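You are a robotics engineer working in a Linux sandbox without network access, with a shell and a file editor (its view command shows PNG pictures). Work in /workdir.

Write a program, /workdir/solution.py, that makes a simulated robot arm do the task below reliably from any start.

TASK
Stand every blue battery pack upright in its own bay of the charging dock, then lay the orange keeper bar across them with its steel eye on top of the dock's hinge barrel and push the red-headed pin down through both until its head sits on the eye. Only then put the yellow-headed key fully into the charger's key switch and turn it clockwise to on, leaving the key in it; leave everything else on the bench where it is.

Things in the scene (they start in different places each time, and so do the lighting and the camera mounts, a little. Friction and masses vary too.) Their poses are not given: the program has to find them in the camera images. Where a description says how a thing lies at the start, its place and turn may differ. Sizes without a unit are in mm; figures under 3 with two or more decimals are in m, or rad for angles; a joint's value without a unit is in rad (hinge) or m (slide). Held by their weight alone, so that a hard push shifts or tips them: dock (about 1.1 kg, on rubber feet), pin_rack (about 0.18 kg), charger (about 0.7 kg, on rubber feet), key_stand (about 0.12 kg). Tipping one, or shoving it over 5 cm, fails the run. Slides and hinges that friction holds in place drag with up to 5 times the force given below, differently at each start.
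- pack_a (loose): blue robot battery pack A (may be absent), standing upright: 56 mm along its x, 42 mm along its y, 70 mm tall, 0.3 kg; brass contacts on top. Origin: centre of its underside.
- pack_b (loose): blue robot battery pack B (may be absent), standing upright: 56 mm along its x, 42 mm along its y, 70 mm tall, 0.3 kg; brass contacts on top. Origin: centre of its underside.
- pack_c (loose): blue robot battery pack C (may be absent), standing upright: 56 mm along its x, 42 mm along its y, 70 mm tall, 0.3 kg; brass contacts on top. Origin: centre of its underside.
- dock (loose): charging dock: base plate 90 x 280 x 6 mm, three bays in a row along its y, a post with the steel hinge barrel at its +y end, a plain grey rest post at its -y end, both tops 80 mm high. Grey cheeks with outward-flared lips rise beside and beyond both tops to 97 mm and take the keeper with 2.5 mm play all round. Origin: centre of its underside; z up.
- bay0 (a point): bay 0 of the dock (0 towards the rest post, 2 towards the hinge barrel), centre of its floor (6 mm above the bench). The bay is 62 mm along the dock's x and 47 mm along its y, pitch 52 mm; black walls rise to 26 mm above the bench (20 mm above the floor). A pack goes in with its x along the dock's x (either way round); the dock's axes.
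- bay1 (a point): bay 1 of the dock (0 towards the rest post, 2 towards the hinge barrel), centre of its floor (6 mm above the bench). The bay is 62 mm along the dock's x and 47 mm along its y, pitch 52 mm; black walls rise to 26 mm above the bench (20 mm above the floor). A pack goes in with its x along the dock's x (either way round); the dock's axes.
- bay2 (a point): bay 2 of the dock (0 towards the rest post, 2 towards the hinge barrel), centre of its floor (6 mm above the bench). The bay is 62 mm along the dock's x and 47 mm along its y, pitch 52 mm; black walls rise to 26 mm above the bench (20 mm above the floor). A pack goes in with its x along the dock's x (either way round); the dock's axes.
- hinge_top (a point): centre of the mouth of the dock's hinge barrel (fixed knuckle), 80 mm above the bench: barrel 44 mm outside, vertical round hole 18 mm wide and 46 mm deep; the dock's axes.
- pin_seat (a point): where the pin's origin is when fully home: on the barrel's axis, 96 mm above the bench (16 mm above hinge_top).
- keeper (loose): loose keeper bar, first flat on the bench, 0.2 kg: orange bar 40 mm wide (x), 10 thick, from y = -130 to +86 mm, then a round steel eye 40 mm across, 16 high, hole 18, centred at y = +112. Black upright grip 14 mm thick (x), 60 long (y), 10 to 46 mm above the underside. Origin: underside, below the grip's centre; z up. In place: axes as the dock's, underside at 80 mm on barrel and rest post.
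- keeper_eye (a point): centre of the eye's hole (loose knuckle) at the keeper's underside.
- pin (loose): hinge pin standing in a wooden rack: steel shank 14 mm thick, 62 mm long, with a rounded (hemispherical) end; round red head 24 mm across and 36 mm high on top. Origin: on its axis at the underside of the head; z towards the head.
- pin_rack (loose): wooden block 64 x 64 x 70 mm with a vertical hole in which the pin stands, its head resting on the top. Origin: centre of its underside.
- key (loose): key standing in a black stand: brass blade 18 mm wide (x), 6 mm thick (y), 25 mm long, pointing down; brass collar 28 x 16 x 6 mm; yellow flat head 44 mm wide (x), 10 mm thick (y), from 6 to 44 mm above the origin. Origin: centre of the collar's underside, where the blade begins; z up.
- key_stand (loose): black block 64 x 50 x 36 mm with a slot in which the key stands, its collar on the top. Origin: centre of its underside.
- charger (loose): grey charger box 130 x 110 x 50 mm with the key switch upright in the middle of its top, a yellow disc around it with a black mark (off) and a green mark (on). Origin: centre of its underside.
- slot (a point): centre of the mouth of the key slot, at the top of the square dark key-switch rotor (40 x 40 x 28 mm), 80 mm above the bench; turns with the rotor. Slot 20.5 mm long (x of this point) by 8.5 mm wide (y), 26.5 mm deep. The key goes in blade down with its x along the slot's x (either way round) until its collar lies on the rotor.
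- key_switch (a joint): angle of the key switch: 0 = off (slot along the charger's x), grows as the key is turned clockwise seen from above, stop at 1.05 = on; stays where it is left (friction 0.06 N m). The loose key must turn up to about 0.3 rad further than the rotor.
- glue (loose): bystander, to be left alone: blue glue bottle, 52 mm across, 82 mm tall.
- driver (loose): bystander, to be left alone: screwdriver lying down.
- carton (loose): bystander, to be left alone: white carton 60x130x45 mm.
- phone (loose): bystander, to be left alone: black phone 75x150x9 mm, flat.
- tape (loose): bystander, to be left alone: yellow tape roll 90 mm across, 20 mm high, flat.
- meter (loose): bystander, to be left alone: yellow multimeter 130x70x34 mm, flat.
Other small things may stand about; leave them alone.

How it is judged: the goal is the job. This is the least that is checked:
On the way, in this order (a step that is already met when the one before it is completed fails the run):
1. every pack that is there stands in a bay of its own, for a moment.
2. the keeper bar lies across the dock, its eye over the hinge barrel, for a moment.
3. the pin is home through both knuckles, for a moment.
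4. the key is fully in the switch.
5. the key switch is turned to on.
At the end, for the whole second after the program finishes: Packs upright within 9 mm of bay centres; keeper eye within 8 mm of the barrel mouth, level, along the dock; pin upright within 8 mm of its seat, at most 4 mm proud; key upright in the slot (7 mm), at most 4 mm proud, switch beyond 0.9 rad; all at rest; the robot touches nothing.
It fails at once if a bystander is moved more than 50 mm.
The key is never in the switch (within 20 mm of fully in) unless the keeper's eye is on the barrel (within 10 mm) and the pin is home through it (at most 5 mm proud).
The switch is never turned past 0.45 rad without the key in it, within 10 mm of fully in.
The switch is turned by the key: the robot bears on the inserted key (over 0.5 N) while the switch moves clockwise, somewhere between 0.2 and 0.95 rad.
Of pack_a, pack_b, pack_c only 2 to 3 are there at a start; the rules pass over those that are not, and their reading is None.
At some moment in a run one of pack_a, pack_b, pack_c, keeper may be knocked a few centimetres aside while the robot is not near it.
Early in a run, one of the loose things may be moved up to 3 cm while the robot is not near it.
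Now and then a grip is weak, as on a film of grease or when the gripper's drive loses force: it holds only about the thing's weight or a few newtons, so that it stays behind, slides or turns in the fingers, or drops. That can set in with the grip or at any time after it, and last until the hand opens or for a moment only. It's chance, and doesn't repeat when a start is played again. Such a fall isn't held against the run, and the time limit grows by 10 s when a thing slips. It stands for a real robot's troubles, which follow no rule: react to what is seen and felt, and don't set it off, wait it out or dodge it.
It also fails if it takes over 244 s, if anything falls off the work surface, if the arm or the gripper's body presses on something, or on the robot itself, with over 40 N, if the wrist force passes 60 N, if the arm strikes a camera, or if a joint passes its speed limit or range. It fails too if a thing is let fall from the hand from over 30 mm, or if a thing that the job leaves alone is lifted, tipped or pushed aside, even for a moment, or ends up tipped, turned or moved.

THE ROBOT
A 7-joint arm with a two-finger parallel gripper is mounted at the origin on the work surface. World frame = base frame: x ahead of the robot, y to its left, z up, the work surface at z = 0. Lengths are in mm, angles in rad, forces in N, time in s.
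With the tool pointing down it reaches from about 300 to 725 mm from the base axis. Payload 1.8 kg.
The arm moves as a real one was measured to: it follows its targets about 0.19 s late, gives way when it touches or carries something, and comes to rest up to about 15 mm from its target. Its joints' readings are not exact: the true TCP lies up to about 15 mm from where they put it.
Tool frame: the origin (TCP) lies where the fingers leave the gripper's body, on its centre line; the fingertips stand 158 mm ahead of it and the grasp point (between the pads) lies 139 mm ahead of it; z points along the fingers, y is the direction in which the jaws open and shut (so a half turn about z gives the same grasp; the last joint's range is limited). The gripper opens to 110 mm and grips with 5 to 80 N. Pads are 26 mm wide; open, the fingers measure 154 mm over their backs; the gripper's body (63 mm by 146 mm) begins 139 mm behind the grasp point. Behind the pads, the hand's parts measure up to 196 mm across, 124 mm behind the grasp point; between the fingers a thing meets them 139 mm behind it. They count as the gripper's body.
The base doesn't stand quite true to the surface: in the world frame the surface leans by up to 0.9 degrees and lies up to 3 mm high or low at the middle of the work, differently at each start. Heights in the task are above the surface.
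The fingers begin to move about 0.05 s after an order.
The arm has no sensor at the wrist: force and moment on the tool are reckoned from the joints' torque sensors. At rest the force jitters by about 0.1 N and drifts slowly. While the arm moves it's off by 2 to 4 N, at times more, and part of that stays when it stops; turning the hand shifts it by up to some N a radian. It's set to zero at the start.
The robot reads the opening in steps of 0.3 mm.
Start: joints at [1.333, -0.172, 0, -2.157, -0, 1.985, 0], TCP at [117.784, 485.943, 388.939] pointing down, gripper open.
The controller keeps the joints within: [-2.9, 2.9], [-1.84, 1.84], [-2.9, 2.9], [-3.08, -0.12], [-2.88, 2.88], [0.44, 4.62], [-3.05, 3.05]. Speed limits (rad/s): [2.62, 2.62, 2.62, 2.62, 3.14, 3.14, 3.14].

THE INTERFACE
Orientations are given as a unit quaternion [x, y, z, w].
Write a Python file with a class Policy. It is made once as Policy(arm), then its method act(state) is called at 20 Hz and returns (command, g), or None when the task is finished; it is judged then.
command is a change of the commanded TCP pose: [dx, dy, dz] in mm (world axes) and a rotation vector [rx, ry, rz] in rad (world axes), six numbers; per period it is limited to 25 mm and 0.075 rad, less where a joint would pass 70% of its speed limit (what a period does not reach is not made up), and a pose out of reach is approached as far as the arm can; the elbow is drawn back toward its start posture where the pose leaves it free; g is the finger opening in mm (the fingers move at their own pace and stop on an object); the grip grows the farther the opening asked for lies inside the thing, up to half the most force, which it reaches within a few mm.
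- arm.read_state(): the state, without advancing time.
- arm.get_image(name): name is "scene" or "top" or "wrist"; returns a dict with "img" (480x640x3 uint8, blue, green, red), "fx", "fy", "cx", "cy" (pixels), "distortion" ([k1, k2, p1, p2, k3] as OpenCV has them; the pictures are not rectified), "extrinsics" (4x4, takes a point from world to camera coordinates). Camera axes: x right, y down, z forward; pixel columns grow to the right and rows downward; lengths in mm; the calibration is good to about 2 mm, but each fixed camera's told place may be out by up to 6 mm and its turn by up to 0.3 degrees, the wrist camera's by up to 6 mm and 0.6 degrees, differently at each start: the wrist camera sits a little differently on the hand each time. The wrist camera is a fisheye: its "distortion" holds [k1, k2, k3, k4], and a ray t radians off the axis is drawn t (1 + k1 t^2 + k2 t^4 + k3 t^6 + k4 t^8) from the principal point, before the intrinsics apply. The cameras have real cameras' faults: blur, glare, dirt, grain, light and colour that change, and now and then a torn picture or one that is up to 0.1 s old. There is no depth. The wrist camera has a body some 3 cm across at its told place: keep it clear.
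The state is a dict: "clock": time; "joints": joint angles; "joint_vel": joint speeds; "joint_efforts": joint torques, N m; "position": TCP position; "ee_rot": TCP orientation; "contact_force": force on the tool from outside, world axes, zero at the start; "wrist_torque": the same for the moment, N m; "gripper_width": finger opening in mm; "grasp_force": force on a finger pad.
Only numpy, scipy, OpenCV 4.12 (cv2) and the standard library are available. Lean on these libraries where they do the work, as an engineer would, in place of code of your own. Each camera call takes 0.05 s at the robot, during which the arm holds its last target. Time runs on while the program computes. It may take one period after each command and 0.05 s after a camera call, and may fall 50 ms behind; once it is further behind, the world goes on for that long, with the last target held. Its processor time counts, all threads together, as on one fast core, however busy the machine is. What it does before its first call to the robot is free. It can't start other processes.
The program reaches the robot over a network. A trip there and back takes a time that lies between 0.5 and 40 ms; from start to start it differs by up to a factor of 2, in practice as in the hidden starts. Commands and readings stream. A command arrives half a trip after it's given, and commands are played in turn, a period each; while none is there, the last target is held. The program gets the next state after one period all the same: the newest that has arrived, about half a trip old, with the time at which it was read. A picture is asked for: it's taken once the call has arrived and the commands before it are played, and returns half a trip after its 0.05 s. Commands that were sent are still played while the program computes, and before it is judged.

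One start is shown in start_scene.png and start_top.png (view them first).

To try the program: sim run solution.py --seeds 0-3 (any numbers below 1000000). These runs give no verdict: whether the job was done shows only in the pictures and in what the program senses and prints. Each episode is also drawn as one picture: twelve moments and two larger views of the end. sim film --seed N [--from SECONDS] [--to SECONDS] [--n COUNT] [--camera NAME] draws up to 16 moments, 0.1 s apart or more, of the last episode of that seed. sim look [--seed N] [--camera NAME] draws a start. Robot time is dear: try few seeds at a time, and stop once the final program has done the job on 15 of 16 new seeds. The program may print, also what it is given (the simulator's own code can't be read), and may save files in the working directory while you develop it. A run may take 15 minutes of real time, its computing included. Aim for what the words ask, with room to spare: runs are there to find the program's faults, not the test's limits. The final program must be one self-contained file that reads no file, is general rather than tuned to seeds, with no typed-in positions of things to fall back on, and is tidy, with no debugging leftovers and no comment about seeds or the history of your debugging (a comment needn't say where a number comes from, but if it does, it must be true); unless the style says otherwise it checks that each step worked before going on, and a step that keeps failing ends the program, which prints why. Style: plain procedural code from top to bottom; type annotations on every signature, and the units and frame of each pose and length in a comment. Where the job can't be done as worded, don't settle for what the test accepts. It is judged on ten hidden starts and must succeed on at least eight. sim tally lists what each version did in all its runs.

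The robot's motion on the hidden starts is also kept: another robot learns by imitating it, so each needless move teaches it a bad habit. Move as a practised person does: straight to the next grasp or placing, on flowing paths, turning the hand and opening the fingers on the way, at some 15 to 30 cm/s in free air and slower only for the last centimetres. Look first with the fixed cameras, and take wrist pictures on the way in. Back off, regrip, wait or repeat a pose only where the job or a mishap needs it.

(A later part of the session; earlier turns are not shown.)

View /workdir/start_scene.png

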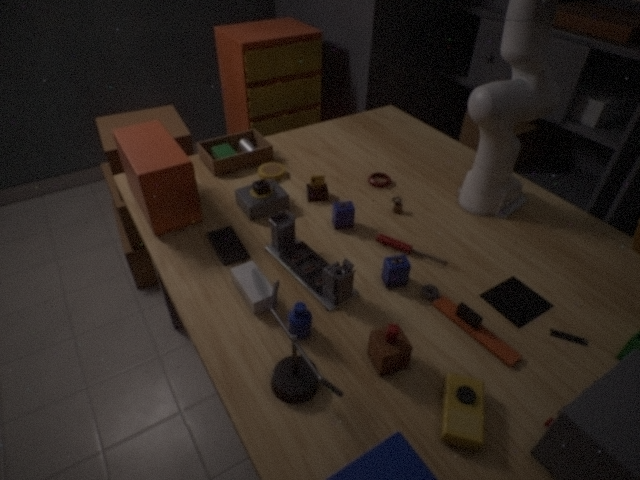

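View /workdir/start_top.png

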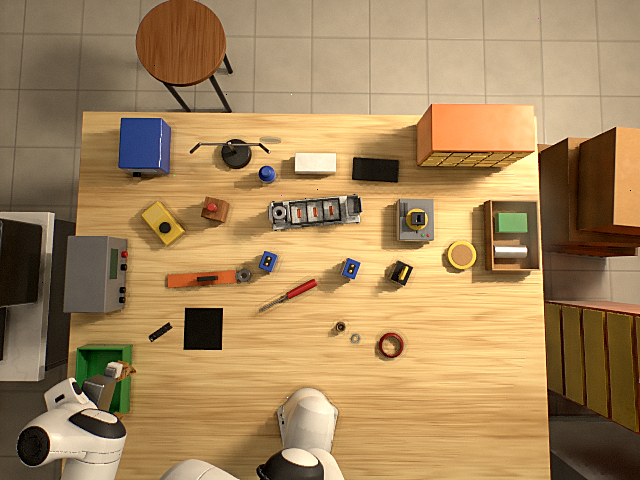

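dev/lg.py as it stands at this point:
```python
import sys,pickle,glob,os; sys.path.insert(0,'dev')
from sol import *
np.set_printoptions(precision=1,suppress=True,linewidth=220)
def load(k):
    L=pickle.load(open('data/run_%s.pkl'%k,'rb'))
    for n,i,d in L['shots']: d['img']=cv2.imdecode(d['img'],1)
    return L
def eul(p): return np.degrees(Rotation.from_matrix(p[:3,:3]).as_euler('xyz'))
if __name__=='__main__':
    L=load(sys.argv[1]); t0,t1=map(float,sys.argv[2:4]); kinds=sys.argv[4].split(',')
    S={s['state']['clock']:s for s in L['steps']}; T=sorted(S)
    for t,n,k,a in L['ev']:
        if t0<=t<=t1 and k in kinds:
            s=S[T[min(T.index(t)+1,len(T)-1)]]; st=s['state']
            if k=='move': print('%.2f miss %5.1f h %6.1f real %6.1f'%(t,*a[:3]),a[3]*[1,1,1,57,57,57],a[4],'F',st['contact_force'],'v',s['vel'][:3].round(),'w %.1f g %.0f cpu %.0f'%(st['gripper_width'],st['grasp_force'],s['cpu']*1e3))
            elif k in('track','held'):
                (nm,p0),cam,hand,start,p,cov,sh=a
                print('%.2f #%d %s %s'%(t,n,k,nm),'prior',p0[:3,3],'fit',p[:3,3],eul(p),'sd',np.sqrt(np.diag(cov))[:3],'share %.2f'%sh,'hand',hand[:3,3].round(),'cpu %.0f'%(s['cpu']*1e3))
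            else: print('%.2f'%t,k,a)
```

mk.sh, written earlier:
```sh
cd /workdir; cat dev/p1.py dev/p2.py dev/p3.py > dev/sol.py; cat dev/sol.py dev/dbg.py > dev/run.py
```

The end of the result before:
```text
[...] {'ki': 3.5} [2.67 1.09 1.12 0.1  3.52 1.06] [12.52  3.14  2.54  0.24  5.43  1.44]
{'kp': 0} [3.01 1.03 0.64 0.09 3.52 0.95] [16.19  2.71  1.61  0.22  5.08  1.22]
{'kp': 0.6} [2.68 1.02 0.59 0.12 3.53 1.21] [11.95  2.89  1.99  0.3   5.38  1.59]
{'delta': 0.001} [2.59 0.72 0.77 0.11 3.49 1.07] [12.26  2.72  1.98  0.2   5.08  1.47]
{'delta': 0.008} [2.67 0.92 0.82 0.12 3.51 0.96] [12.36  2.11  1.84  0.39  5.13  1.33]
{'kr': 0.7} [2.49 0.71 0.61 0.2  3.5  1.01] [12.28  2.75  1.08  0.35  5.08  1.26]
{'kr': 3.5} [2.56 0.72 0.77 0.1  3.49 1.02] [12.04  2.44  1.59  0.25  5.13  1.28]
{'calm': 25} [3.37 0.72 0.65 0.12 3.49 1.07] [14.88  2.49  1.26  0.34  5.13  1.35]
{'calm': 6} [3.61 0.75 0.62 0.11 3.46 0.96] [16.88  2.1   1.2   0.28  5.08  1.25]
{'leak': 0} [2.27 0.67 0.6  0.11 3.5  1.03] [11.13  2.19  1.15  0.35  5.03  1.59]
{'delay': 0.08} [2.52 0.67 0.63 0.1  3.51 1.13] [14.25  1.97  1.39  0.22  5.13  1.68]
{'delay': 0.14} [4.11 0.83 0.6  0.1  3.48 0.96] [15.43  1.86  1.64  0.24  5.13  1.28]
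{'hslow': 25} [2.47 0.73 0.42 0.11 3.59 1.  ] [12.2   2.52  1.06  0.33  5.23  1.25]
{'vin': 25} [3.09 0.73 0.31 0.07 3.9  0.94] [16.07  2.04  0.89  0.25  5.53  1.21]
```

```bash
cd /workdir; export OMP_NUM_THREADS=1 OPENBLAS_NUM_THREADS=1; sed -i 's/^PAR = .*/PAR = dict(ki=2.1, kp=0.3, kr=1.5, delta=0.003, hs=0.9, rate=0.7, lag=0.1, visc=0, delay=0.1, null=1, calm=12, leak=0.3, vin=32, hslow=18, b=1)/' dev/p2.py; sh dev/mk.sh; python3 dev/t5.py "[dict(b=1),dict(b=0)]"; cp data/run_25879.pkl data/old_25879.pkl; sim run dev/run.py --seeds 0-1
```

```text
{'b': 1} [2.31 0.6  0.32 0.15 3.73 0.95] [8.78 1.51 0.98 0.35 5.38 1.29]
{'b': 0} [2.58 0.6  0.35 0.14 3.73 0.89] [10.18  1.59  0.99  0.36  5.38  1.2 ]
seed 0: ran (61.97 s, 0.54 s of it while the program computed)
  peaks (forces smoothed over 0.04 s; joint_speed as a share of its limit): {'wrist_N': 8.63, 'joint_speed': 0.5}
  printed:
    0.0 found ('dock', array([708.1, -73.3,  -0. ])) 1.34
    0.0 found ('keeper', array([481.5, 357.3,   0.3])) 1.45
    0.0 found ('pin', array([ 381.7, -305.6,   70. ])) 1.32
    0.0 found ('key', array([644.8, 286.5,  36. ])) 1.51
    0.0 found ('charger', array([ 628.5, -302.6,   79.8])) 1.46
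    5.3 grip pack [  0.3  -0.1 192.8] [54.4, 39.8726971961878]
    10.3 placed ('pack', array([  0.3,   0. , 192.8])) -7.85
    14.8 grip pack [  0.2   0.2 192.7] [54.4, 39.94113047956489]
    18.5 placed ('pack', array([  0.2,   0. , 192.7])) 8.46
    23.4 grip pack [ -0.2  -0.2 192.6] [54.4, 39.91070542288071]
    27.4 placed ('pack', array([ -0.2,   0. , 192.6])) 10.51
    32.8 grip keeper [ -0.4   0.3 172.6] [11.968, 39.993479359782214]
    36.8 placed ('keeper', array([ -0.4,   0. , 172.6])) 9.15
    41.6 grip pin [  0.   -0.2 163.8] [20.944, 39.993318422930315]
    47.9 placed ('pin', array([  0. ,   0. , 163.8])) 0.34
    52.3 grip key [ -0.6  -0.7 168.9] [7.887999999999999, 39.99927286058664]
    57.2 placed ('key', array([ -0.6,   0. , 168.9])) 20.71
    /workdir/data/run_86527.pkl
seed 1: ran (62.34 s, 0.59 s of it while the program computed)
  peaks (forces smoothed over 0.04 s; joint_speed as a share of its limit): {'wrist_N': 10.58, 'joint_speed': 0.55}
  printed:
    0.0 found ('dock', array([636. ,  44.3,   0. ])) 1.28
    0.0 found ('keeper', array([381.8, 284.1,   0.2])) 1.48
    0.0 found ('pin', array([566.6, 255.2,  70. ])) 1.59
    0.0 found ('key', array([ 324.7, -299.2,   36. ])) 1.64
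    0.0 found ('charger', array([ 507. , -332.3,   79.4])) 1.64
    5.7 grip pack [  0.2  -0.1 192.6] [54.128, 39.98629353765864]
    10.4 placed ('pack', array([  0.2,   0. , 192.6])) -7.61
    15.0 grip pack [ -0.2   0.4 192.7] [54.128, 39.99918039848126]
    19.0 placed ('pack', array([ -0.2,   0. , 192.7])) -7.83
    23.6 grip pack [  0.1   0.2 192.6] [54.128, 39.99600408751576]
    28.1 placed ('pack', array([  0.1,   0. , 192.6])) -7.27
    33.4 grip keeper [  0.   -0.  172.6] [11.968, 39.975087487955534]
    38.0 placed ('keeper', array([  0. ,   0. , 172.6])) 2.12
    42.1 grip pin [  0.   -0.4 164.1] [20.944, 39.99605813136441]
    48.0 placed ('pin', array([  0. ,   0. , 164.1])) -2.34
    53.5 grip key [  0.1   0.  168.6] [7.887999999999999, 40.00088820874225]
    57.5 placed ('key', array([  0.1,   0. , 168.6])) 0.59
    /workdir/data/run_25879.pkl
seed 0 drawn, picture: /workdir/pics/film_21_0.png
seed 1 drawn, picture: /workdir/pics/film_21_1.png
2 run
```

View /workdir/pics/film_21_1.png

```bash
cd /workdir; python3 dev/lg.py 86527 0 70 track,held | cut -c1-190; python3 dev/lg.py 86527 8.6 10.4 move; python3 dev/lg.py 86527 17.3 18.6 move;  python3 dev/lg.py 86527 55.6 57.3 move
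```

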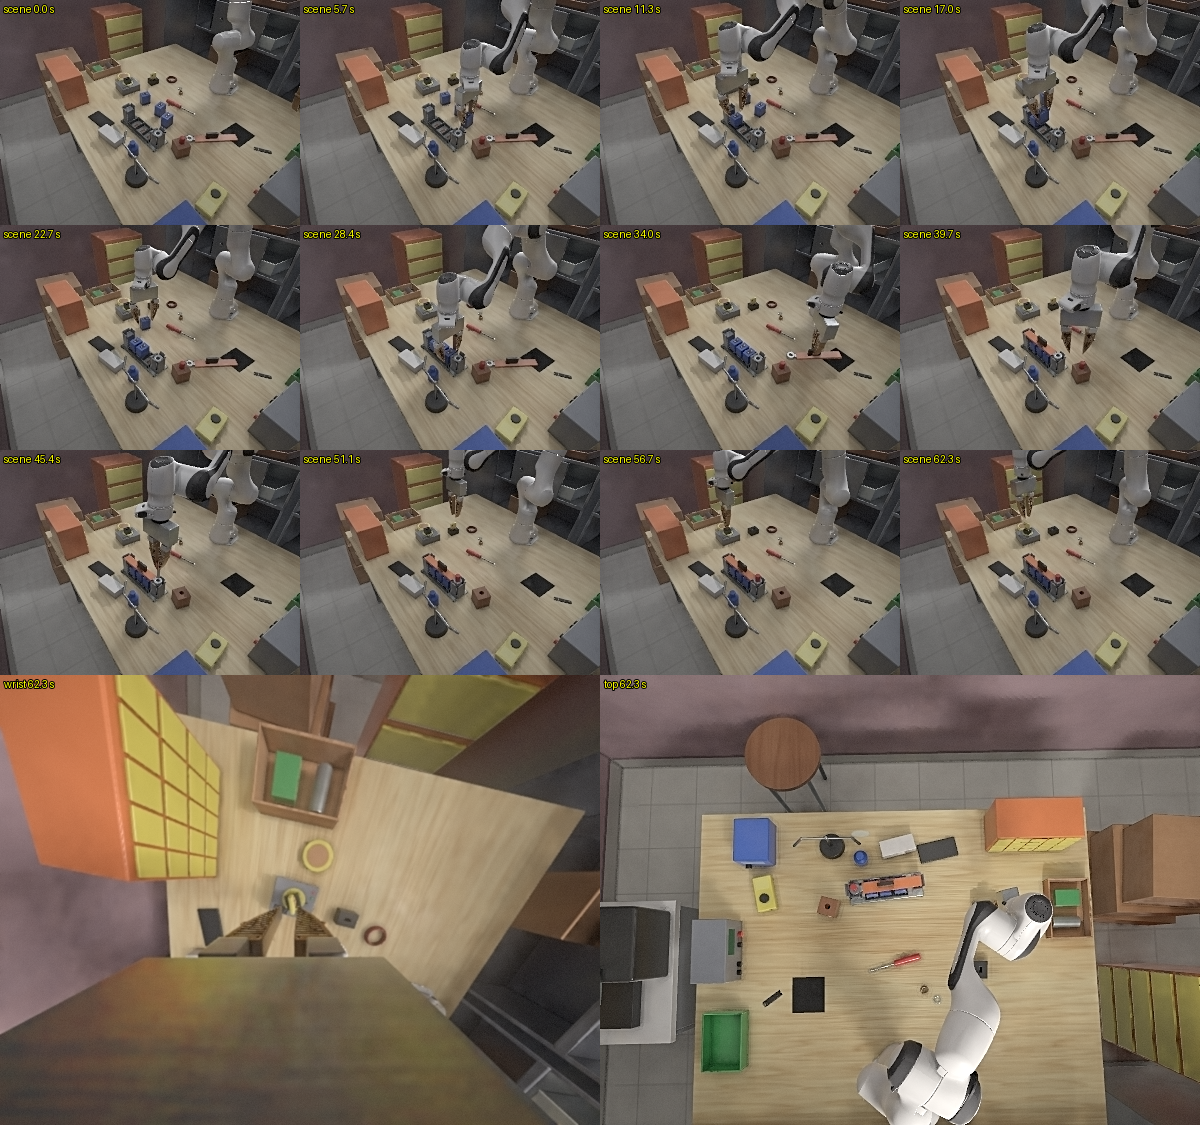

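```text
2.62 #2 track pack prior [527.7 170.5  -0. ] fit [534.1 160.8  -3.1] [ 0.3 -0.1 20.8] sd [0.9 1.3 2.2] share 0.70 hand [484. 197. 264.] cpu 69
2.93 #3 track pack prior [534.1 160.8  -3.1] fit [533.2 161.7  -0.5] [ 0.3 -0.2 21.1] sd [0.8 0.9 1.5] share 0.80 hand [521. 169. 261.] cpu 40
3.45 #4 track pack prior [534.  160.9  -1.7] fit [532.4 162.    0.1] [ 0.3 -0.2 21.2] sd [0.7 0.9 1.3] share 0.77 hand [535. 161. 238.] cpu 18
6.77 #5 held pack prior [  0.3   0.  192.8] fit [  0.4  -0.6 191.3] [179.6   0.3  89.8] sd [0.5 0.5 1.1] share 0.78 hand [632. -22. 313.] cpu 57
7.08 #6 held pack prior [  0.3   0.  192.8] fit [  0.2  -0.7 192.1] [179.8   0.3  89.7] sd [0.5 0.5 1.1] share 0.79 hand [667. -82. 313.] cpu 104
7.39 #7 held pack prior [  0.3   0.  192.8] fit [ -0.7  -0.7 193.1] [179.4   0.4  90. ] sd [0.6 0.5 1.1] share 0.75 hand [ 693. -118.  309.] cpu 24
7.71 #8 track dock prior [708.1 -73.3  -0. ] fit [711.3 -87.    7.3] [-0.5 -1.3 -7.1] sd [0.2 0.2 0.5] share 0.43 hand [ 702. -124.  290.] cpu 103
7.71 #8 held pack prior [  0.3   0.  192.8] fit [  1.2  -0.8 193.3] [-179.1    0.3   89.6] sd [0.8 0.6 1.1] share 0.72 hand [ 702. -124.  290.] cpu 103
8.03 #9 track dock prior [711.3 -87.    7.3] fit [711.3 -87.1   6.9] [-0.5 -1.4 -7.2] sd [0.1 0.2 0.5] share 0.48 hand [ 704. -127.  284.] cpu 38
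8.03 #9 held pack prior [  0.3   0.  192.8] fit [ -0.5  -1.  194.3] [179.8   0.3  89.7] sd [0.8 0.5 1.2] share 0.69 hand [ 704. -127.  284.] cpu 38
8.64 #10 track dock prior [711.3 -87.    7. ] fit [710.7 -86.3   7. ] [-0.4 -1.2 -7.1] sd [0.1 0.2 0.4] share 0.53 hand [ 706. -140.  250.] cpu 57
8.64 #10 held pack prior [  0.3   0.  192.8] fit [  0.1  -0.9 192.9] [180.    0.3  89.7] sd [0.9 0.6 1.3] share 0.65 hand [ 706. -140.  250.] cpu 57
11.79 #13 track pack prior [ 563.  -137.2   -0.1] fit [ 563.  -152.1   -5.1] [ 0.  -0.2 -7.2] sd [0.9 1.  2.6] share 0.57 hand [ 629. -143.  283.] cpu 44
12.11 #14 track pack prior [ 563.  -152.1   -5.1] fit [ 564.5 -152.    -5. ] [ 0.1 -0.2 -7.4] sd [0.8 0.9 1.8] share 0.82 hand [ 576. -142.  287.] cpu 30
12.47 #15 track pack prior [ 564.  -152.1   -5.1] fit [ 564.7 -151.    -3.9] [ 0.1 -0.3 -7.3] sd [0.7 0.8 1.4] share 0.83 hand [ 557. -151.  257.] cpu 21
12.84 #16 track pack prior [ 564.5 -151.4   -4.5] fit [ 564.5 -150.4   -3. ] [ 0.2 -0.4 -7.5] sd [0.7 0.8 1.2] share 0.83 hand [ 560. -150.  235.] cpu 30
15.60 #17 track dock prior [710.8 -86.5   7.1] fit [710.9 -86.7  10.1] [-0.5 -1.4 -7.6] sd [0.3 0.2 0.8] share 0.39 hand [ 586. -141.  299.] cpu 42
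15.60 #17 held pack prior [  0.2   0.  192.7] fit [  0.8  -0.5 192.1] [179.9   0.4  89.9] sd [0.5 0.5 1.1] share 0.83 hand [ 586. -141.  299.] cpu 42
15.92 #18 track dock prior [710.1 -87.1   8.1] fit [711.9 -87.3   9.5] [-0.5 -1.2 -7.3] sd [0.2 0.2 0.9] share 0.47 hand [ 635. -112.  321.] cpu 41
15.92 #18 held pack prior [  0.2   0.  192.7] fit [  0.8  -0.6 192.2] [179.9   0.3  90. ] sd [0.5 0.5 1.1] share 0.82 hand [ 635. -112.  321.] cpu 41
16.88 #19 track dock prior [711.  -87.6   9.3] fit [711.5 -85.8   8.9] [-0.6 -1.4 -7.1] sd [0.2 0.2 0.6] share 0.53 hand [714. -88. 260.] cpu 65
16.88 #19 held pack prior [  0.2   0.  192.7] fit [  0.3  -0.7 192. ] [179.6   0.3  89.9] sd [0.9 0.6 1.2] share 0.76 hand [714. -88. 260.] cpu 65
17.25 #20 track dock prior [711.4 -85.7   9.3] fit [712.  -85.1   8.6] [-0.5 -1.4 -6.7] sd [0.2 0.2 0.5] share 0.56 hand [714. -88. 241.] cpu 34
17.25 #20 held pack prior [  0.2   0.  192.7] fit [  0.1  -0.6 191.3] [179.3   0.3  89.9] sd [1.  0.6 1.3] share 0.75 hand [714. -88. 241.] cpu 34
19.87 #21 track pack prior [457.9  10.   -0. ] fit [455.3  -1.5  -6.1] [-0.3  0.3 12.4] sd [1.5 0.8 2.3] share 0.60 hand [623. -45. 286.] cpu 31
20.18 #22 track pack prior [455.3  -1.5  -6.1] fit [459.6  -1.2  -3. ] [-0.1 -0.1 12.7] sd [0.8 0.9 1.9] share 0.67 hand [548. -19. 288.] cpu 23
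20.90 #23 track pack prior [457.   -1.4  -4.5] fit [462.1  -0.6  -1.6] [-0.   0.  12.6] sd [0.8 0.9 1.5] share 0.72 hand [452.  -2. 257.] cpu 43
21.27 #24 track pack prior [461.6  -1.1  -3.5] fit [461.7  -0.4  -1.1] [-0.2 -0.  12.5] sd [0.7 0.7 1.3] share 0.82 hand [455.  -1. 237.] cpu 18
24.88 #25 track dock prior [711.5 -85.4   8.8] fit [712.  -86.6   7.6] [-0.5 -0.9 -7.4] sd [0.3 0.4 1.2] share 0.43 hand [665. -28. 315.] cpu 38
24.88 #25 held pack prior [ -0.2   0.  192.6] fit [  0.8  -0.4 191.7] [179.7   0.3  90. ] sd [0.5 0.5 1.1] share 0.75 hand [665. -28. 315.] cpu 38
25.20 #26 track dock prior [711.2 -86.2   8.6] fit [712.3 -86.2   9.2] [-0.5 -1.3 -7.2] sd [0.3 0.5 1.1] share 0.41 hand [709. -33. 308.] cpu 69
25.20 #26 held pack prior [ -0.2   0.  192.6] fit [  0.2  -0.6 191.9] [179.4   0.3  90. ] sd [0.6 0.5 1.3] share 0.76 hand [709. -33. 308.] cpu 69
25.77 #27 track dock prior [711.7 -86.1   9. ] fit [711.8 -84.7   8.3] [-0.3 -1.5 -7.1] sd [0.2 0.6 0.9] share 0.50 hand [721. -35. 262.] cpu 34
25.77 #27 held pack prior [ -0.2   0.  192.6] fit [  0.6  -0.7 192.9] [-180.     0.2   89.7] sd [0.8 0.6 1.3] share 0.70 hand [721. -35. 262.] cpu 34
26.13 #28 track dock prior [711.7 -85.1   9. ] fit [711.5 -85.2   7.9] [-0.6 -1.7 -7.4] sd [0.2 0.7 1. ] share 0.53 hand [720. -35. 239.] cpu 49
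26.13 #28 held pack prior [ -0.2   0.  192.6] fit [  0.6  -0.6 191.6] [179.7   0.3  89.9] sd [0.7 0.6 1.4] share 0.70 hand [720. -35. 239.] cpu 49
29.35 #29 track keeper prior [481.5 357.3   0.3] fit [489.  347.1  12.8] [ -0.5   0.  105. ] sd [0.5 0.4 1.2] share 0.29 hand [584. 200. 286.] cpu 34
29.67 #30 track keeper prior [481.5 357.3   0.3] fit [489.  351.3  13.5] [ -1.2  -1.9 105. ] sd [0.3 0.3 1.1] share 0.29 hand [543. 258. 285.] cpu 39
29.98 #31 track keeper prior [481.5 357.3   0.3] fit [488.6 352.7   9.9] [ -0.4  -0.9 104.5] sd [0.6 0.4 2.9] share 0.39 hand [508. 312. 285.] cpu 29
30.30 #32 track keeper prior [488.6 352.7   9.9] fit [489.1 353.5  11.4] [ -0.9  -0.7 104.4] sd [0.3 0.2 1. ] share 0.70 hand [484. 348. 282.] cpu 28
30.67 #33 track keeper prior [489.2 352.9  12. ] fit [488.2 354.1  12. ] [ -1.5  -0.9 104.8] sd [0.2 0.2 0.8] share 0.71 hand [488. 351. 241.] cpu 31
31.03 #34 track keeper prior [488.6 354.1  11.2] fit [487.5 354.1  11.8] [ -1.6  -0.9 104.8] sd [0.2 0.2 0.7] share 0.68 hand [489. 354. 225.] cpu 26
35.25 #35 track dock prior [711.6 -85.    8.5] fit [710.5 -85.7   7.1] [-0.5 -1.4 -8.3] sd [0.8 0.9 2.2] share 0.37 hand [678. -40. 309.] cpu 37
35.25 #35 held keeper prior [ -0.4   0.  172.6] fit [  0.8   0.1 176. ] [178.7   0.2  90. ] sd [0.3 0.3 1.4] share 0.68 hand [678. -40. 309.] cpu 37
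35.57 #36 track dock prior [711.4 -84.6   8. ] fit [711.9 -86.3   7.4] [-0.4 -1.5 -7.2] sd [0.5 0.8 2.7] share 0.47 hand [701. -80. 305.] cpu 38
35.57 #36 held keeper prior [ -0.4   0.  172.6] fit [  0.9   0.2 175.7] [178.9   0.2  90. ] sd [0.3 0.3 1.5] share 0.71 hand [701. -80. 305.] cpu 38
38.93 #37 track pin prior [ 381.7 -305.6   70. ] fit [ 379.8 -319.2   70.8] [ 0.4  0.2 67.8] sd [1.3 0.6 3. ] share 0.56 hand [ 424. -285.  324.] cpu 27
39.25 #38 track pin prior [ 379.8 -319.2   70.8] fit [ 379.8 -319.2   72.8] [ 0.6  0.4 67.9] sd [0.6 0.4 2. ] share 0.78 hand [ 386. -305.  319.] cpu 34
39.62 #39 track pin prior [ 379.5 -319.4   71.9] fit [ 380.2 -318.6   74.3] [ 0.4  0.7 67.8] sd [0.5 0.3 1.7] share 0.70 hand [ 379. -316.  290.] cpu 19
43.53 #40 track dock prior [711.4 -85.6   7.8] fit [712.  -86.1  13.1] [-0.7 -1.7 -7.1] sd [0.3 0.8 1.5] share 0.22 hand [ 578. -109.  385.] cpu 66
43.53 #40 held pin prior [  0.    0.  163.8] fit [  0.    0.2 165.3] [-179.3   -0.7  -40.5] sd [0.9 0.7 2.4] share 0.53 hand [ 578. -109.  385.] cpu 66
43.85 #41 track dock prior [711.4 -85.6   7.8] fit [711.6 -86.1   8. ] [-0.4 -0.7 -7.2] sd [0.2 0.6 1. ] share 0.32 hand [628. -60. 383.] cpu 37
43.85 #41 held pin prior [  0.    0.  163.8] fit [  0.    0.3 165.2] [-179.3   -0.7  -40.5] sd [0.9 0.7 2.5] share 0.44 hand [628. -60. 383.] cpu 37
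44.17 #42 track dock prior [711.7 -86.1   8. ] fit [712.4 -85.7   8.7] [-0.2 -1.2 -7.4] sd [0.3 0.6 1.1] share 0.32 hand [674. -14. 383.] cpu 45
44.17 #42 held pin prior [  0.    0.  163.8] fit [  0.1   0.1 165.3] [-179.3   -0.8  -40.5] sd [0.9 0.7 2.4] share 0.50 hand [674. -14. 383.] cpu 45
44.78 #43 track dock prior [712.1 -86.    8.3] fit [712.4 -84.6   6. ] [-0.6 -1.8 -6.8] sd [0.3 0.7 1.2] share 0.28 hand [725.  25. 353.] cpu 37
44.78 #43 held pin prior [  0.    0.  163.8] fit [  0.1   0.2 165.3] [-179.3   -0.7  -40.5] sd [1.  0.7 2.4] share 0.43 hand [725.  25. 353.] cpu 37
45.15 #44 track dock prior [712.1 -86.    8.3] fit [711.9 -84.6   5.7] [-0.7 -1.8 -6.9] sd [0.3 0.7 1.3] share 0.27 hand [729.  26. 341.] cpu 60
45.15 #44 held pin prior [  0.    0.  163.8] fit [  0.1   0.1 165.2] [-179.3   -0.7  -40.5] sd [1.  0.7 2.4] share 0.48 hand [729.  26. 341.] cpu 60
49.52 #45 track key prior [644.8 286.5  36. ] fit [649.3 278.   42.7] [ -0.4  -0.  160.8] sd [0.8 0.8 3.3] share 0.57 hand [663. 232. 321.] cpu 30
49.83 #46 track key prior [649.3 278.   42.7] fit [649.3 278.5  45. ] [ -0.7   0.2 161.1] sd [0.4 0.3 2. ] share 0.78 hand [647. 276. 316.] cpu 28
50.20 #47 track key prior [649.2 278.7  44. ] fit [648.8 279.3  45.7] [ -0.9   0.2 161.2] sd [0.4 0.3 1.7] share 0.80 hand [649. 279. 270.] cpu 18
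54.52 #48 track charger prior [ 628.5 -302.6   79.8] fit [ 628.4 -318.7   84.6] [ 0.6 -1.1  5.3] sd [0.4 0.7 1.3] share 0.53 hand [ 631. -106.  360.] cpu 50
54.52 #48 held key prior [ -0.6   0.  168.9] fit [ -1.7  -0.  168.3] [ 180.    -0.6 -180. ] sd [1.3 0.9 2.9] share 0.34 hand [ 631. -106.  360.] cpu 50
54.83 #49 track charger prior [ 628.4 -318.7   84.6] fit [ 627.6 -318.2   84.1] [ 0.3 -1.2  5.7] sd [0.3 0.5 1.1] share 0.64 hand [ 629. -175.  359.] cpu 60
54.83 #49 held key prior [ -0.6   0.  168.9] fit [ -1.7   0.  168.3] [ 180.    -0.7 -180. ] sd [1.3 0.9 2.9] share 0.34 hand [ 629. -175.  359.] cpu 60
55.80 #50 track charger prior [ 627.8 -318.8   84.4] fit [ 626.8 -316.2   83.4] [-0.1 -0.1  6.6] sd [0.3 0.2 1.2] share 0.66 hand [ 629. -320.  309.] cpu 47
55.80 #50 held key prior [ -0.6   0.  168.9] fit [ -1.9   0.1 168.3] [ 180.    -0.4 -180. ] sd [1.2 0.8 2.8] share 0.37 hand [ 629. -320.  309.] cpu 47
56.16 #51 track charger prior [ 626.5 -316.4   84. ] fit [ 626.6 -315.7   83.2] [-0.1 -0.6  6.4] sd [0.3 0.2 1. ] share 0.81 hand [ 631. -318.  289.] cpu 51
56.16 #51 held key prior [ -0.6   0.  168.9] fit [ -1.7   0.1 168.4] [ 180.    -0.6 -180. ] sd [1.2 0.7 2.8] share 0.43 hand [ 631. -318.  289.] cpu 51
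8.64 miss   2.9 h   38.2 real   45.7 [ -2.    2.1 -41.8  -0.1   0.1   0. ] 3 F [-1.6  0.3 -1.9] v [ -2.   2. -35.] w 54.4 g 40 cpu 57
8.69 miss   2.0 h   36.4 real   33.5 [ -1.5   1.3 -36.6  -0.1  -0.1  -0.1] 3 F [-1.   0.7 -2.6] v [ -1.   1. -39.] w 54.4 g 40 cpu 7
8.81 miss   0.8 h   34.5 real   30.3 [ -0.7   0.1 -28.2  -0.   -0.3  -0.2] 3 F [-1.1  0.8 -2.2] v [ -1.   1. -38.] w 54.4 g 40 cpu 5
8.86 miss   0.6 h   32.5 real   28.5 [ -0.4  -0.2 -25.   -0.   -0.3  -0.2] 3 F [-1.   0.7 -2.3] v [ -1.   1. -37.] w 54.4 g 40 cpu 8
8.91 miss   0.6 h   30.7 real   27.8 [ -0.4  -0.3 -22.7  -0.   -0.3  -0.2] 3 F [-1.7  0.7 -1.6] v [ -1.   1. -36.] w 54.4 g 40 cpu 6
8.96 miss   0.6 h   28.9 real   27.8 [ -0.5  -0.3 -21.5  -0.   -0.3  -0.2] 3 F [-1.9  0.6 -1.2] v [ -0.   0. -35.] w 54.4 g 40 cpu 7
9.01 miss   1.0 h   27.1 real   27.9 [ -0.9  -0.1 -20.9  -0.   -0.2  -0.1] 3 F [-2.2  0.5 -1.9] v [ -0.   0. -34.] w 54.4 g 40 cpu 8
9.06 miss   1.6 h   25.4 real   27.9 [ -1.6   0.2 -20.9   0.   -0.1  -0.1] 3 F [-2.3  0.4 -1.9] v [ -0.   0. -32.] w 54.4 g 40 cpu 7
9.11 miss   2.2 h   23.8 real   27.8 [ -2.1   0.5 -21.    0.   -0.   -0.1] 3 F [-2.1  0.7 -1.7] v [ -0.   0. -32.] w 54.4 g 40 cpu 6
9.16 miss   2.6 h   22.2 real   27.3 [ -2.4   0.8 -21.1   0.    0.   -0. ] 3 F [-2.2  0.4 -1.3] v [ -0.   0. -32.] w 54.4 g 40 cpu 5
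9.21 miss   2.8 h   20.6 real   26.5 [ -2.6   1.  -20.8   0.    0.1  -0. ] 3 F [-2.1  0.4 -0.9] v [ -0.   0. -32.] w 54.4 g 40 cpu 6
9.26 miss   2.7 h   19.0 real   25.3 [ -2.5   1.1 -20.    0.    0.1  -0. ] 3 F [-1.7  0.2 -0.8] v [ -0.   0. -32.] w 54.4 g 40 cpu 6
9.31 miss   2.4 h   17.4 real   23.9 [ -2.1   1.1 -18.9   0.    0.1  -0. ] 3 F [-0.8  0.7 -1. ] v [ -0.   0. -32.] w 54.4 g 40 cpu 8
9.36 miss   1.9 h   15.8 real   22.2 [ -1.7   1.  -17.5   0.    0.1  -0. ] 3 F [-1.3  0.4 -1.3] v [ -0.   0. -32.] w 54.4 g 40 cpu 7
9.41 miss   1.3 h   14.2 real   20.5 [ -1.1   0.8 -15.8  -0.    0.1  -0. ] 3 F [-1.4  0.1 -1.3] v [ -0.   0. -32.] w 54.4 g 40 cpu 4
9.46 miss   0.7 h   12.6 real   18.7 [ -0.4   0.5 -14.1  -0.    0.   -0. ] 3 F [-0.7  0.  -2. ] v [ -0.   0. -32.] w 54.4 g 40 cpu 5
9.51 miss   0.2 h   11.0 real   16.9 [  0.1   0.2 -12.3  -0.    0.   -0. ] 3 F [-1.1 -0.1 -1.6] v [ -0.   0. -32.] w 54.4 g 40 cpu 7
9.56 miss   0.6 h    9.4 real   15.1 [  0.5  -0.1 -10.5  -0.   -0.   -0. ] 3 F [-1.3 -0.3 -1.5] v [ -0.   0. -32.] w 54.4 g 40 cpu 6
9.61 miss   0.9 h    7.8 real   13.3 [ 0.8 -0.3 -8.7 -0.  -0.  -0. ] 3 F [-1.5 -0.7 -1.4] v [ -0.   0. -32.] w 54.4 g 40 cpu 6
9.66 miss   1.1 h    6.2 real   11.6 [ 1.  -0.4 -6.9 -0.  -0.  -0. ] 3 F [-1.6 -0.8 -1.5] v [ -0.   0. -32.] w 54.4 g 40 cpu 5
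9.71 miss   1.2 h    4.6 real    9.9 [ 1.1 -0.5 -5.2 -0.  -0.  -0. ] 3 F [-1.4 -0.9 -1.4] v [ -0.   0. -32.] w 54.4 g 40 cpu 3
9.76 miss   1.2 h    3.0 real    8.2 [ 1.1 -0.5 -3.5 -0.  -0.  -0. ] 3 F [-1.3 -1.1 -1.1] v [ -0.   0. -32.] w 54.4 g 40 cpu 3
9.81 miss   1.1 h    1.4 real    6.5 [ 1.  -0.5 -1.8 -0.  -0.  -0. ] 3 F [-1.5 -0.6 -0.9] v [ -0.   0. -32.] w 54.4 g 40 cpu 8
9.86 miss   1.0 h   -0.2 real    4.9 [ 0.9 -0.4 -0.1 -0.  -0.  -0. ] 3 F [-1.4 -0.9 -0.4] v [ -0.   0. -32.] w 54.4 g 40 cpu 5
9.91 miss   0.9 h   -1.8 real    3.3 [ 0.8 -0.3  1.5 -0.  -0.  -0. ] 3 F [-1.5 -1.3 -0.3] v [ -0.   0. -31.] w 54.4 g 40 cpu 7
9.96 miss   0.7 h   -3.4 real    1.7 [ 0.7 -0.2  3.  -0.  -0.  -0. ] 3 F [-1.9 -1.3 -0.6] v [ -0.   0. -23.] w 54.4 g 40 cpu 6
10.01 miss   0.6 h   -4.5 real    0.1 [ 0.6 -0.1  4.2 -0.  -0.  -0. ] 3 F [-1.6 -0.5 -0.5] v [ -0.   0. -17.] w 54.4 g 40 cpu 5
10.06 miss   0.5 h   -5.4 real   -1.5 [ 0.5 -0.   5.1 -0.  -0.  -0. ] 3 F [-1.9 -0.2 -0.1] v [ -0.   0. -13.] w 54.4 g 40 cpu 5
10.11 miss   0.4 h   -6.0 real   -3.1 [ 0.4  0.1  5.8 -0.  -0.  -0. ] 3 F [-1.2 -0.1 -0.3] v [ -0.   0. -10.] w 54.4 g 40 cpu 4
10.16 miss   0.4 h   -6.5 real   -4.5 [ 0.3  0.1  6.4 -0.  -0.  -0. ] 3 F [-1.4 -0.4 -0.8] v [-0.  0. -7.] w 54.4 g 40 cpu 8
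10.21 miss   0.3 h   -6.9 real   -5.9 [ 0.3  0.1  7.1 -0.  -0.  -0. ] 3 F [-1.3 -0.6 -0.8] v [-0.  0. -6.] w 54.4 g 40 cpu 4
10.26 miss   0.3 h   -7.2 real   -7.0 [ 0.3  0.1  7.8 -0.  -0.  -0. ] 3 F [-1.  -0.8 -0.8] v [-0.  0. -4.] w 54.4 g 40 cpu 4
17.30 miss   2.4 h   31.2 real   33.5 [ -1.9   1.3 -26.   -0.1  -0.2   0.2] 4 F [-1.6 -0.7 -3.6] v [  1.   3. -15.] w 54.4 g 40 cpu 4
17.42 miss   3.4 h   30.4 real   33.3 [ -3.2   0.8 -29.8  -0.1   0.    0.2] 4 F [-1.8 -1.2 -3.6] v [  0.   2. -15.] w 54.4 g 40 cpu 5
17.47 miss   3.6 h   29.7 real   32.9 [ -3.5   0.5 -30.4  -0.1   0.1   0.2] 4 F [-1.8 -1.3 -3.7] v [  0.   2. -15.] w 54.4 g 40 cpu 5
17.52 miss   3.6 h   28.9 real   32.2 [ -3.5   0.3 -30.4  -0.1   0.1   0.2] 4 F [-1.7 -1.1 -4.1] v [  0.   1. -15.] w 54.4 g 40 cpu 5
17.57 miss   3.5 h   28.2 real   31.3 [ -3.4   0.1 -29.7  -0.1   0.1   0.1] 4 F [-1.8 -1.1 -4.2] v [  0.   1. -15.] w 54.4 g 40 cpu 2
17.62 miss   3.2 h   27.4 real   30.1 [ -3.1  -0.  -28.5  -0.1   0.1   0.1] 4 F [-2.  -1.2 -4.2] v [  0.   1. -15.] w 54.4 g 40 cpu 2
17.67 miss   2.7 h   26.7 real   28.8 [ -2.6  -0.1 -27.1  -0.1   0.1   0.1] 4 F [-1.8 -0.2 -4.1] v [  0.   0. -15.] w 54.4 g 40 cpu 4
17.72 miss   2.1 h   25.9 real   27.6 [ -2.   -0.1 -25.8  -0.1   0.    0.2] 4 F [-2.  -0.1 -4.1] v [  0.   0. -32.] w 54.4 g 40 cpu 5
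17.77 miss   1.6 h   24.3 real   26.4 [ -1.5  -0.2 -23.7  -0.1  -0.    0.2] 4 F [-2.   0.2 -3.8] v [  0.   0. -32.] w 54.4 g 40 cpu 4
17.82 miss   1.1 h   22.7 real   25.5 [ -1.   -0.2 -21.7  -0.1  -0.    0.2] 4 F [-1.8  0.2 -4. ] v [  0.   0. -32.] w 54.4 g 40 cpu 5
17.87 miss   0.7 h   21.1 real   24.6 [ -0.6  -0.3 -20.   -0.1  -0.1   0.2] 4 F [-1.6  0.4 -3.9] v [  0.   0. -32.] w 54.4 g 40 cpu 2
17.92 miss   0.5 h   19.5 real   23.9 [ -0.3  -0.3 -18.6  -0.1  -0.1   0.2] 4 F [-1.4  0.2 -3.6] v [  0.   0. -32.] w 54.4 g 40 cpu 4
17.97 miss   0.5 h   17.9 real   23.1 [ -0.1  -0.3 -17.5  -0.1  -0.    0.2] 4 F [-1.3  0.2 -3.4] v [  0.   0. -32.] w 54.4 g 40 cpu 3
18.02 miss   0.5 h   16.3 real   22.2 [ -0.   -0.4 -16.7  -0.1  -0.    0.2] 4 F [-1.   0.7 -3. ] v [  0.   0. -32.] w 54.4 g 40 cpu 5
18.07 miss   0.5 h   14.7 real   21.2 [  0.1  -0.4 -15.8  -0.1   0.    0.2] 4 F [-0.8  0.5 -3.1] v [  0.   0. -32.] w 54.4 g 40 cpu 2
18.12 miss   0.6 h   13.1 real   20.1 [  0.3  -0.4 -14.8  -0.1   0.    0.2] 4 F [-0.8  0.7 -3.3] v [  0.   0. -32.] w 54.4 g 40 cpu 5
18.17 miss   0.8 h   11.5 real   18.8 [  0.5  -0.5 -13.7  -0.1   0.    0.2] 4 F [-1.4  0.2 -3.4] v [  0.   0. -32.] w 54.4 g 40 cpu 4
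18.22 miss   1.0 h    9.9 real   17.3 [  0.8  -0.5 -12.4  -0.1   0.    0.2] 4 F [-1.4  0.3 -3.5] v [  0.   0. -32.] w 54.4 g 40 cpu 6
18.27 miss   1.2 h    8.3 real   15.6 [  0.9  -0.5 -10.9  -0.1   0.    0.2] 4 F [-1.2 -0.5 -3.5] v [  0.   0. -32.] w 54.4 g 40 cpu 3
18.32 miss   1.3 h    6.7 real   13.7 [ 1.  -0.6 -9.2 -0.1  0.   0.2] 4 F [-1.5 -0.7 -3.3] v [  0.   0. -32.] w 54.4 g 40 cpu 2
18.37 miss   1.4 h    5.1 real   11.7 [ 1.1 -0.6 -7.3 -0.1  0.   0.1] 4 F [-1.4 -0.6 -3.2] v [  0.   0. -32.] w 54.4 g 40 cpu 2
18.42 miss   1.4 h    3.5 real    9.6 [ 1.2 -0.6 -5.3 -0.1  0.   0.1] 4 F [-1.  -0.6 -2.8] v [  0.   0. -32.] w 54.4 g 40 cpu 2
18.47 miss   1.4 h    1.9 real    8.4 [ 1.1 -0.7 -3.2 -0.1 -0.   0.1] 4 F [-3.  -0.6  4.5] v [  0.   0. -32.] w 54.4 g 40 cpu 4
55.60 miss   5.4 h   59.9 real   88.7 [  5.2   1.2 -69.5   0.    0.3   0.2] 2 F [ 3.7 -5.9  1.2] v [ -1. -15. -84.] w 7.9 g 40 cpu 9
55.65 miss   5.9 h   55.7 real   81.4 [  5.1   2.9 -66.1  -0.    0.2   0.2] 2 F [ 3.4 -6.4  0.8] v [ -0. -11. -72.] w 7.9 g 40 cpu 8
55.70 miss   5.8 h   52.1 real   73.6 [  4.3   3.9 -62.1   0.    0.1   0.1] 2 F [ 3.7 -6.1  0.7] v [ -0.  -8. -61.] w 7.9 g 40 cpu 7
55.75 miss   5.1 h   49.1 real   65.7 [  3.    4.1 -57.2   0.    0.    0.1] 2 F [ 3.4 -6.1 -0.5] v [ -0.  -6. -51.] w 7.9 g 40 cpu 5
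55.80 miss   6.2 h   46.9 real   58.4 [  0.3   6.1 -52.1   0.   -0.    0.4] 3 F [ 3.6 -5.  -0.4] v [ -7.   7. -45.] w 7.9 g 40 cpu 47
55.85 miss   4.7 h   44.7 real   45.0 [ -0.7   4.6 -46.6   0.   -0.1   0.2] 3 F [ 3.4 -5.  -1.8] v [ -5.   5. -41.] w 7.9 g 40 cpu 3
55.96 miss   3.3 h   42.6 real   40.8 [ -2.7   1.9 -38.3  -0.   -0.2  -0. ] 3 F [ 4.  -4.9 -1.1] v [ -4.   4. -40.] w 7.9 g 40 cpu 5
56.01 miss   3.3 h   40.6 real   38.2 [ -3.    1.2 -34.6  -0.1  -0.3  -0.1] 3 F [ 4.3 -4.9 -1.1] v [ -3.   3. -39.] w 7.9 g 40 cpu 5
56.06 miss   3.3 h   38.6 real   36.9 [ -3.2   0.9 -31.9  -0.1  -0.3  -0.1] 3 F [ 3.8 -5.  -1.1] v [ -2.   2. -35.] w 7.9 g 40 cpu 7
56.11 miss   3.3 h   36.9 real   36.4 [ -3.1   0.8 -30.2  -0.   -0.3  -0.1] 3 F [ 4.1 -5.3 -0.9] v [ -2.   2. -27.] w 7.9 g 40 cpu 11
56.16 miss   3.5 h   36.2 real   37.0 [ -3.2   1.4 -30.5  -0.   -0.2   0.1] 4 F [ 4.  -5.4 -1. ] v [ -1.   3. -21.] w 7.9 g 40 cpu 51
56.21 miss   3.7 h   35.1 real   37.2 [ -3.3   1.5 -30.9  -0.   -0.1   0.1] 4 F [ 4.  -5.4 -1. ] v [ -1.   3. -15.] w 7.9 g 40 cpu 5
56.33 miss   3.4 h   34.4 real   37.1 [ -3.    1.4 -34.3  -0.1   0.1   0.2] 4 F [ 4.4 -5.6 -1. ] v [ -1.   2. -15.] w 7.9 g 40 cpu 6
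56.38 miss   2.9 h   33.6 real   36.9 [ -2.6   1.3 -34.7  -0.1   0.1   0.2] 4 F [ 4.6 -5.4 -1. ] v [ -0.   1. -15.] w 7.9 g 40 cpu 9
56.42 miss   2.5 h   32.9 real   36.5 [ -2.2   1.1 -34.6  -0.1   0.1   0.2] 4 F [ 4.5 -5.6 -0.7] v [ -0.   1. -15.] w 7.9 g 40 cpu 7
56.48 miss   2.1 h   32.1 real   35.6 [ -1.8   1.  -33.9  -0.1   0.1   0.2] 4 F [ 5.  -5.6 -0.4] v [ -0.   1. -15.] w 7.9 g 40 cpu 7
56.52 miss   1.8 h   31.4 real   34.4 [ -1.5   0.9 -32.8  -0.1   0.1   0.1] 4 F [ 4.8 -5.4  0.1] v [ -0.   1. -15.] w 7.9 g 40 cpu 8
56.58 miss   1.5 h   30.6 real   33.1 [ -1.3   0.7 -31.5  -0.1   0.1   0.1] 4 F [ 4.4 -5.3  0. ] v [ -0.   0. -32.] w 7.9 g 40 cpu 9
56.62 miss   1.1 h   29.0 real   31.8 [ -1.    0.4 -29.2  -0.1   0.1   0.1] 4 F [ 4.3 -4.9 -0. ] v [ -0.   0. -32.] w 7.9 g 40 cpu 5
56.67 miss   0.7 h   27.4 real   30.6 [ -0.7   0.  -27.1  -0.1   0.    0. ] 4 F [ 4.4 -4.9  0.3] v [ -0.   0. -32.] w 7.9 g 40 cpu 4
56.73 miss   0.5 h   25.8 real   29.5 [ -0.4  -0.3 -25.1  -0.1   0.   -0. ] 4 F [ 4.3 -5.   0.5] v [ -0.   0. -32.] w 7.9 g 40 cpu 3
56.77 miss   0.6 h   24.2 real   28.5 [ -0.2  -0.5 -23.5  -0.1   0.   -0.1] 4 F [ 3.7 -5.1  0.6] v [ -0.   0. -32.] w 7.9 g 40 cpu 2
56.83 miss   0.7 h   22.6 real   27.6 [ -0.1  -0.7 -22.2  -0.1   0.   -0.1] 4 F [ 3.6 -5.1  0.8] v [ -0.   0. -32.] w 7.9 g 40 cpu 2
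56.88 miss   0.8 h   21.0 real   26.6 [  0.   -0.7 -21.2  -0.1   0.   -0.1] 4 F [ 3.9 -5.   0.8] v [ -0.   0. -32.] w 7.9 g 40 cpu 5
56.92 miss   0.8 h   19.4 real   25.5 [  0.2  -0.7 -20.2  -0.1   0.   -0.2] 4 F [ 3.7 -5.   0.9] v [ -0.   0. -32.] w 7.9 g 40 cpu 8
56.98 miss   0.8 h   17.8 real   24.3 [  0.3  -0.7 -19.1  -0.    0.   -0.2] 4 F [ 3.6 -4.7  1.2] v [ -0.   0. -32.] w 7.9 g 40 cpu 9
57.02 miss   0.8 h   16.2 real   22.9 [  0.4  -0.6 -17.9  -0.    0.   -0.1] 4 F [ 3.8 -4.5  1. ] v [ -0.   0. -32.] w 7.9 g 40 cpu 8
57.08 miss   0.8 h   14.6 real   21.3 [  0.5  -0.5 -16.5  -0.    0.   -0.1] 4 F [ 3.4 -4.2  3.9] v [ -0.   0. -32.] w 7.9 g 40 cpu 8
57.12 miss   0.8 h   13.0 real   20.7 [  0.6  -0.4 -14.9  -0.    0.   -0.1] 4 F [ 3.  -4.3  5.9] v [ -0.   0. -32.] w 7.9 g 40 cpu 7
```

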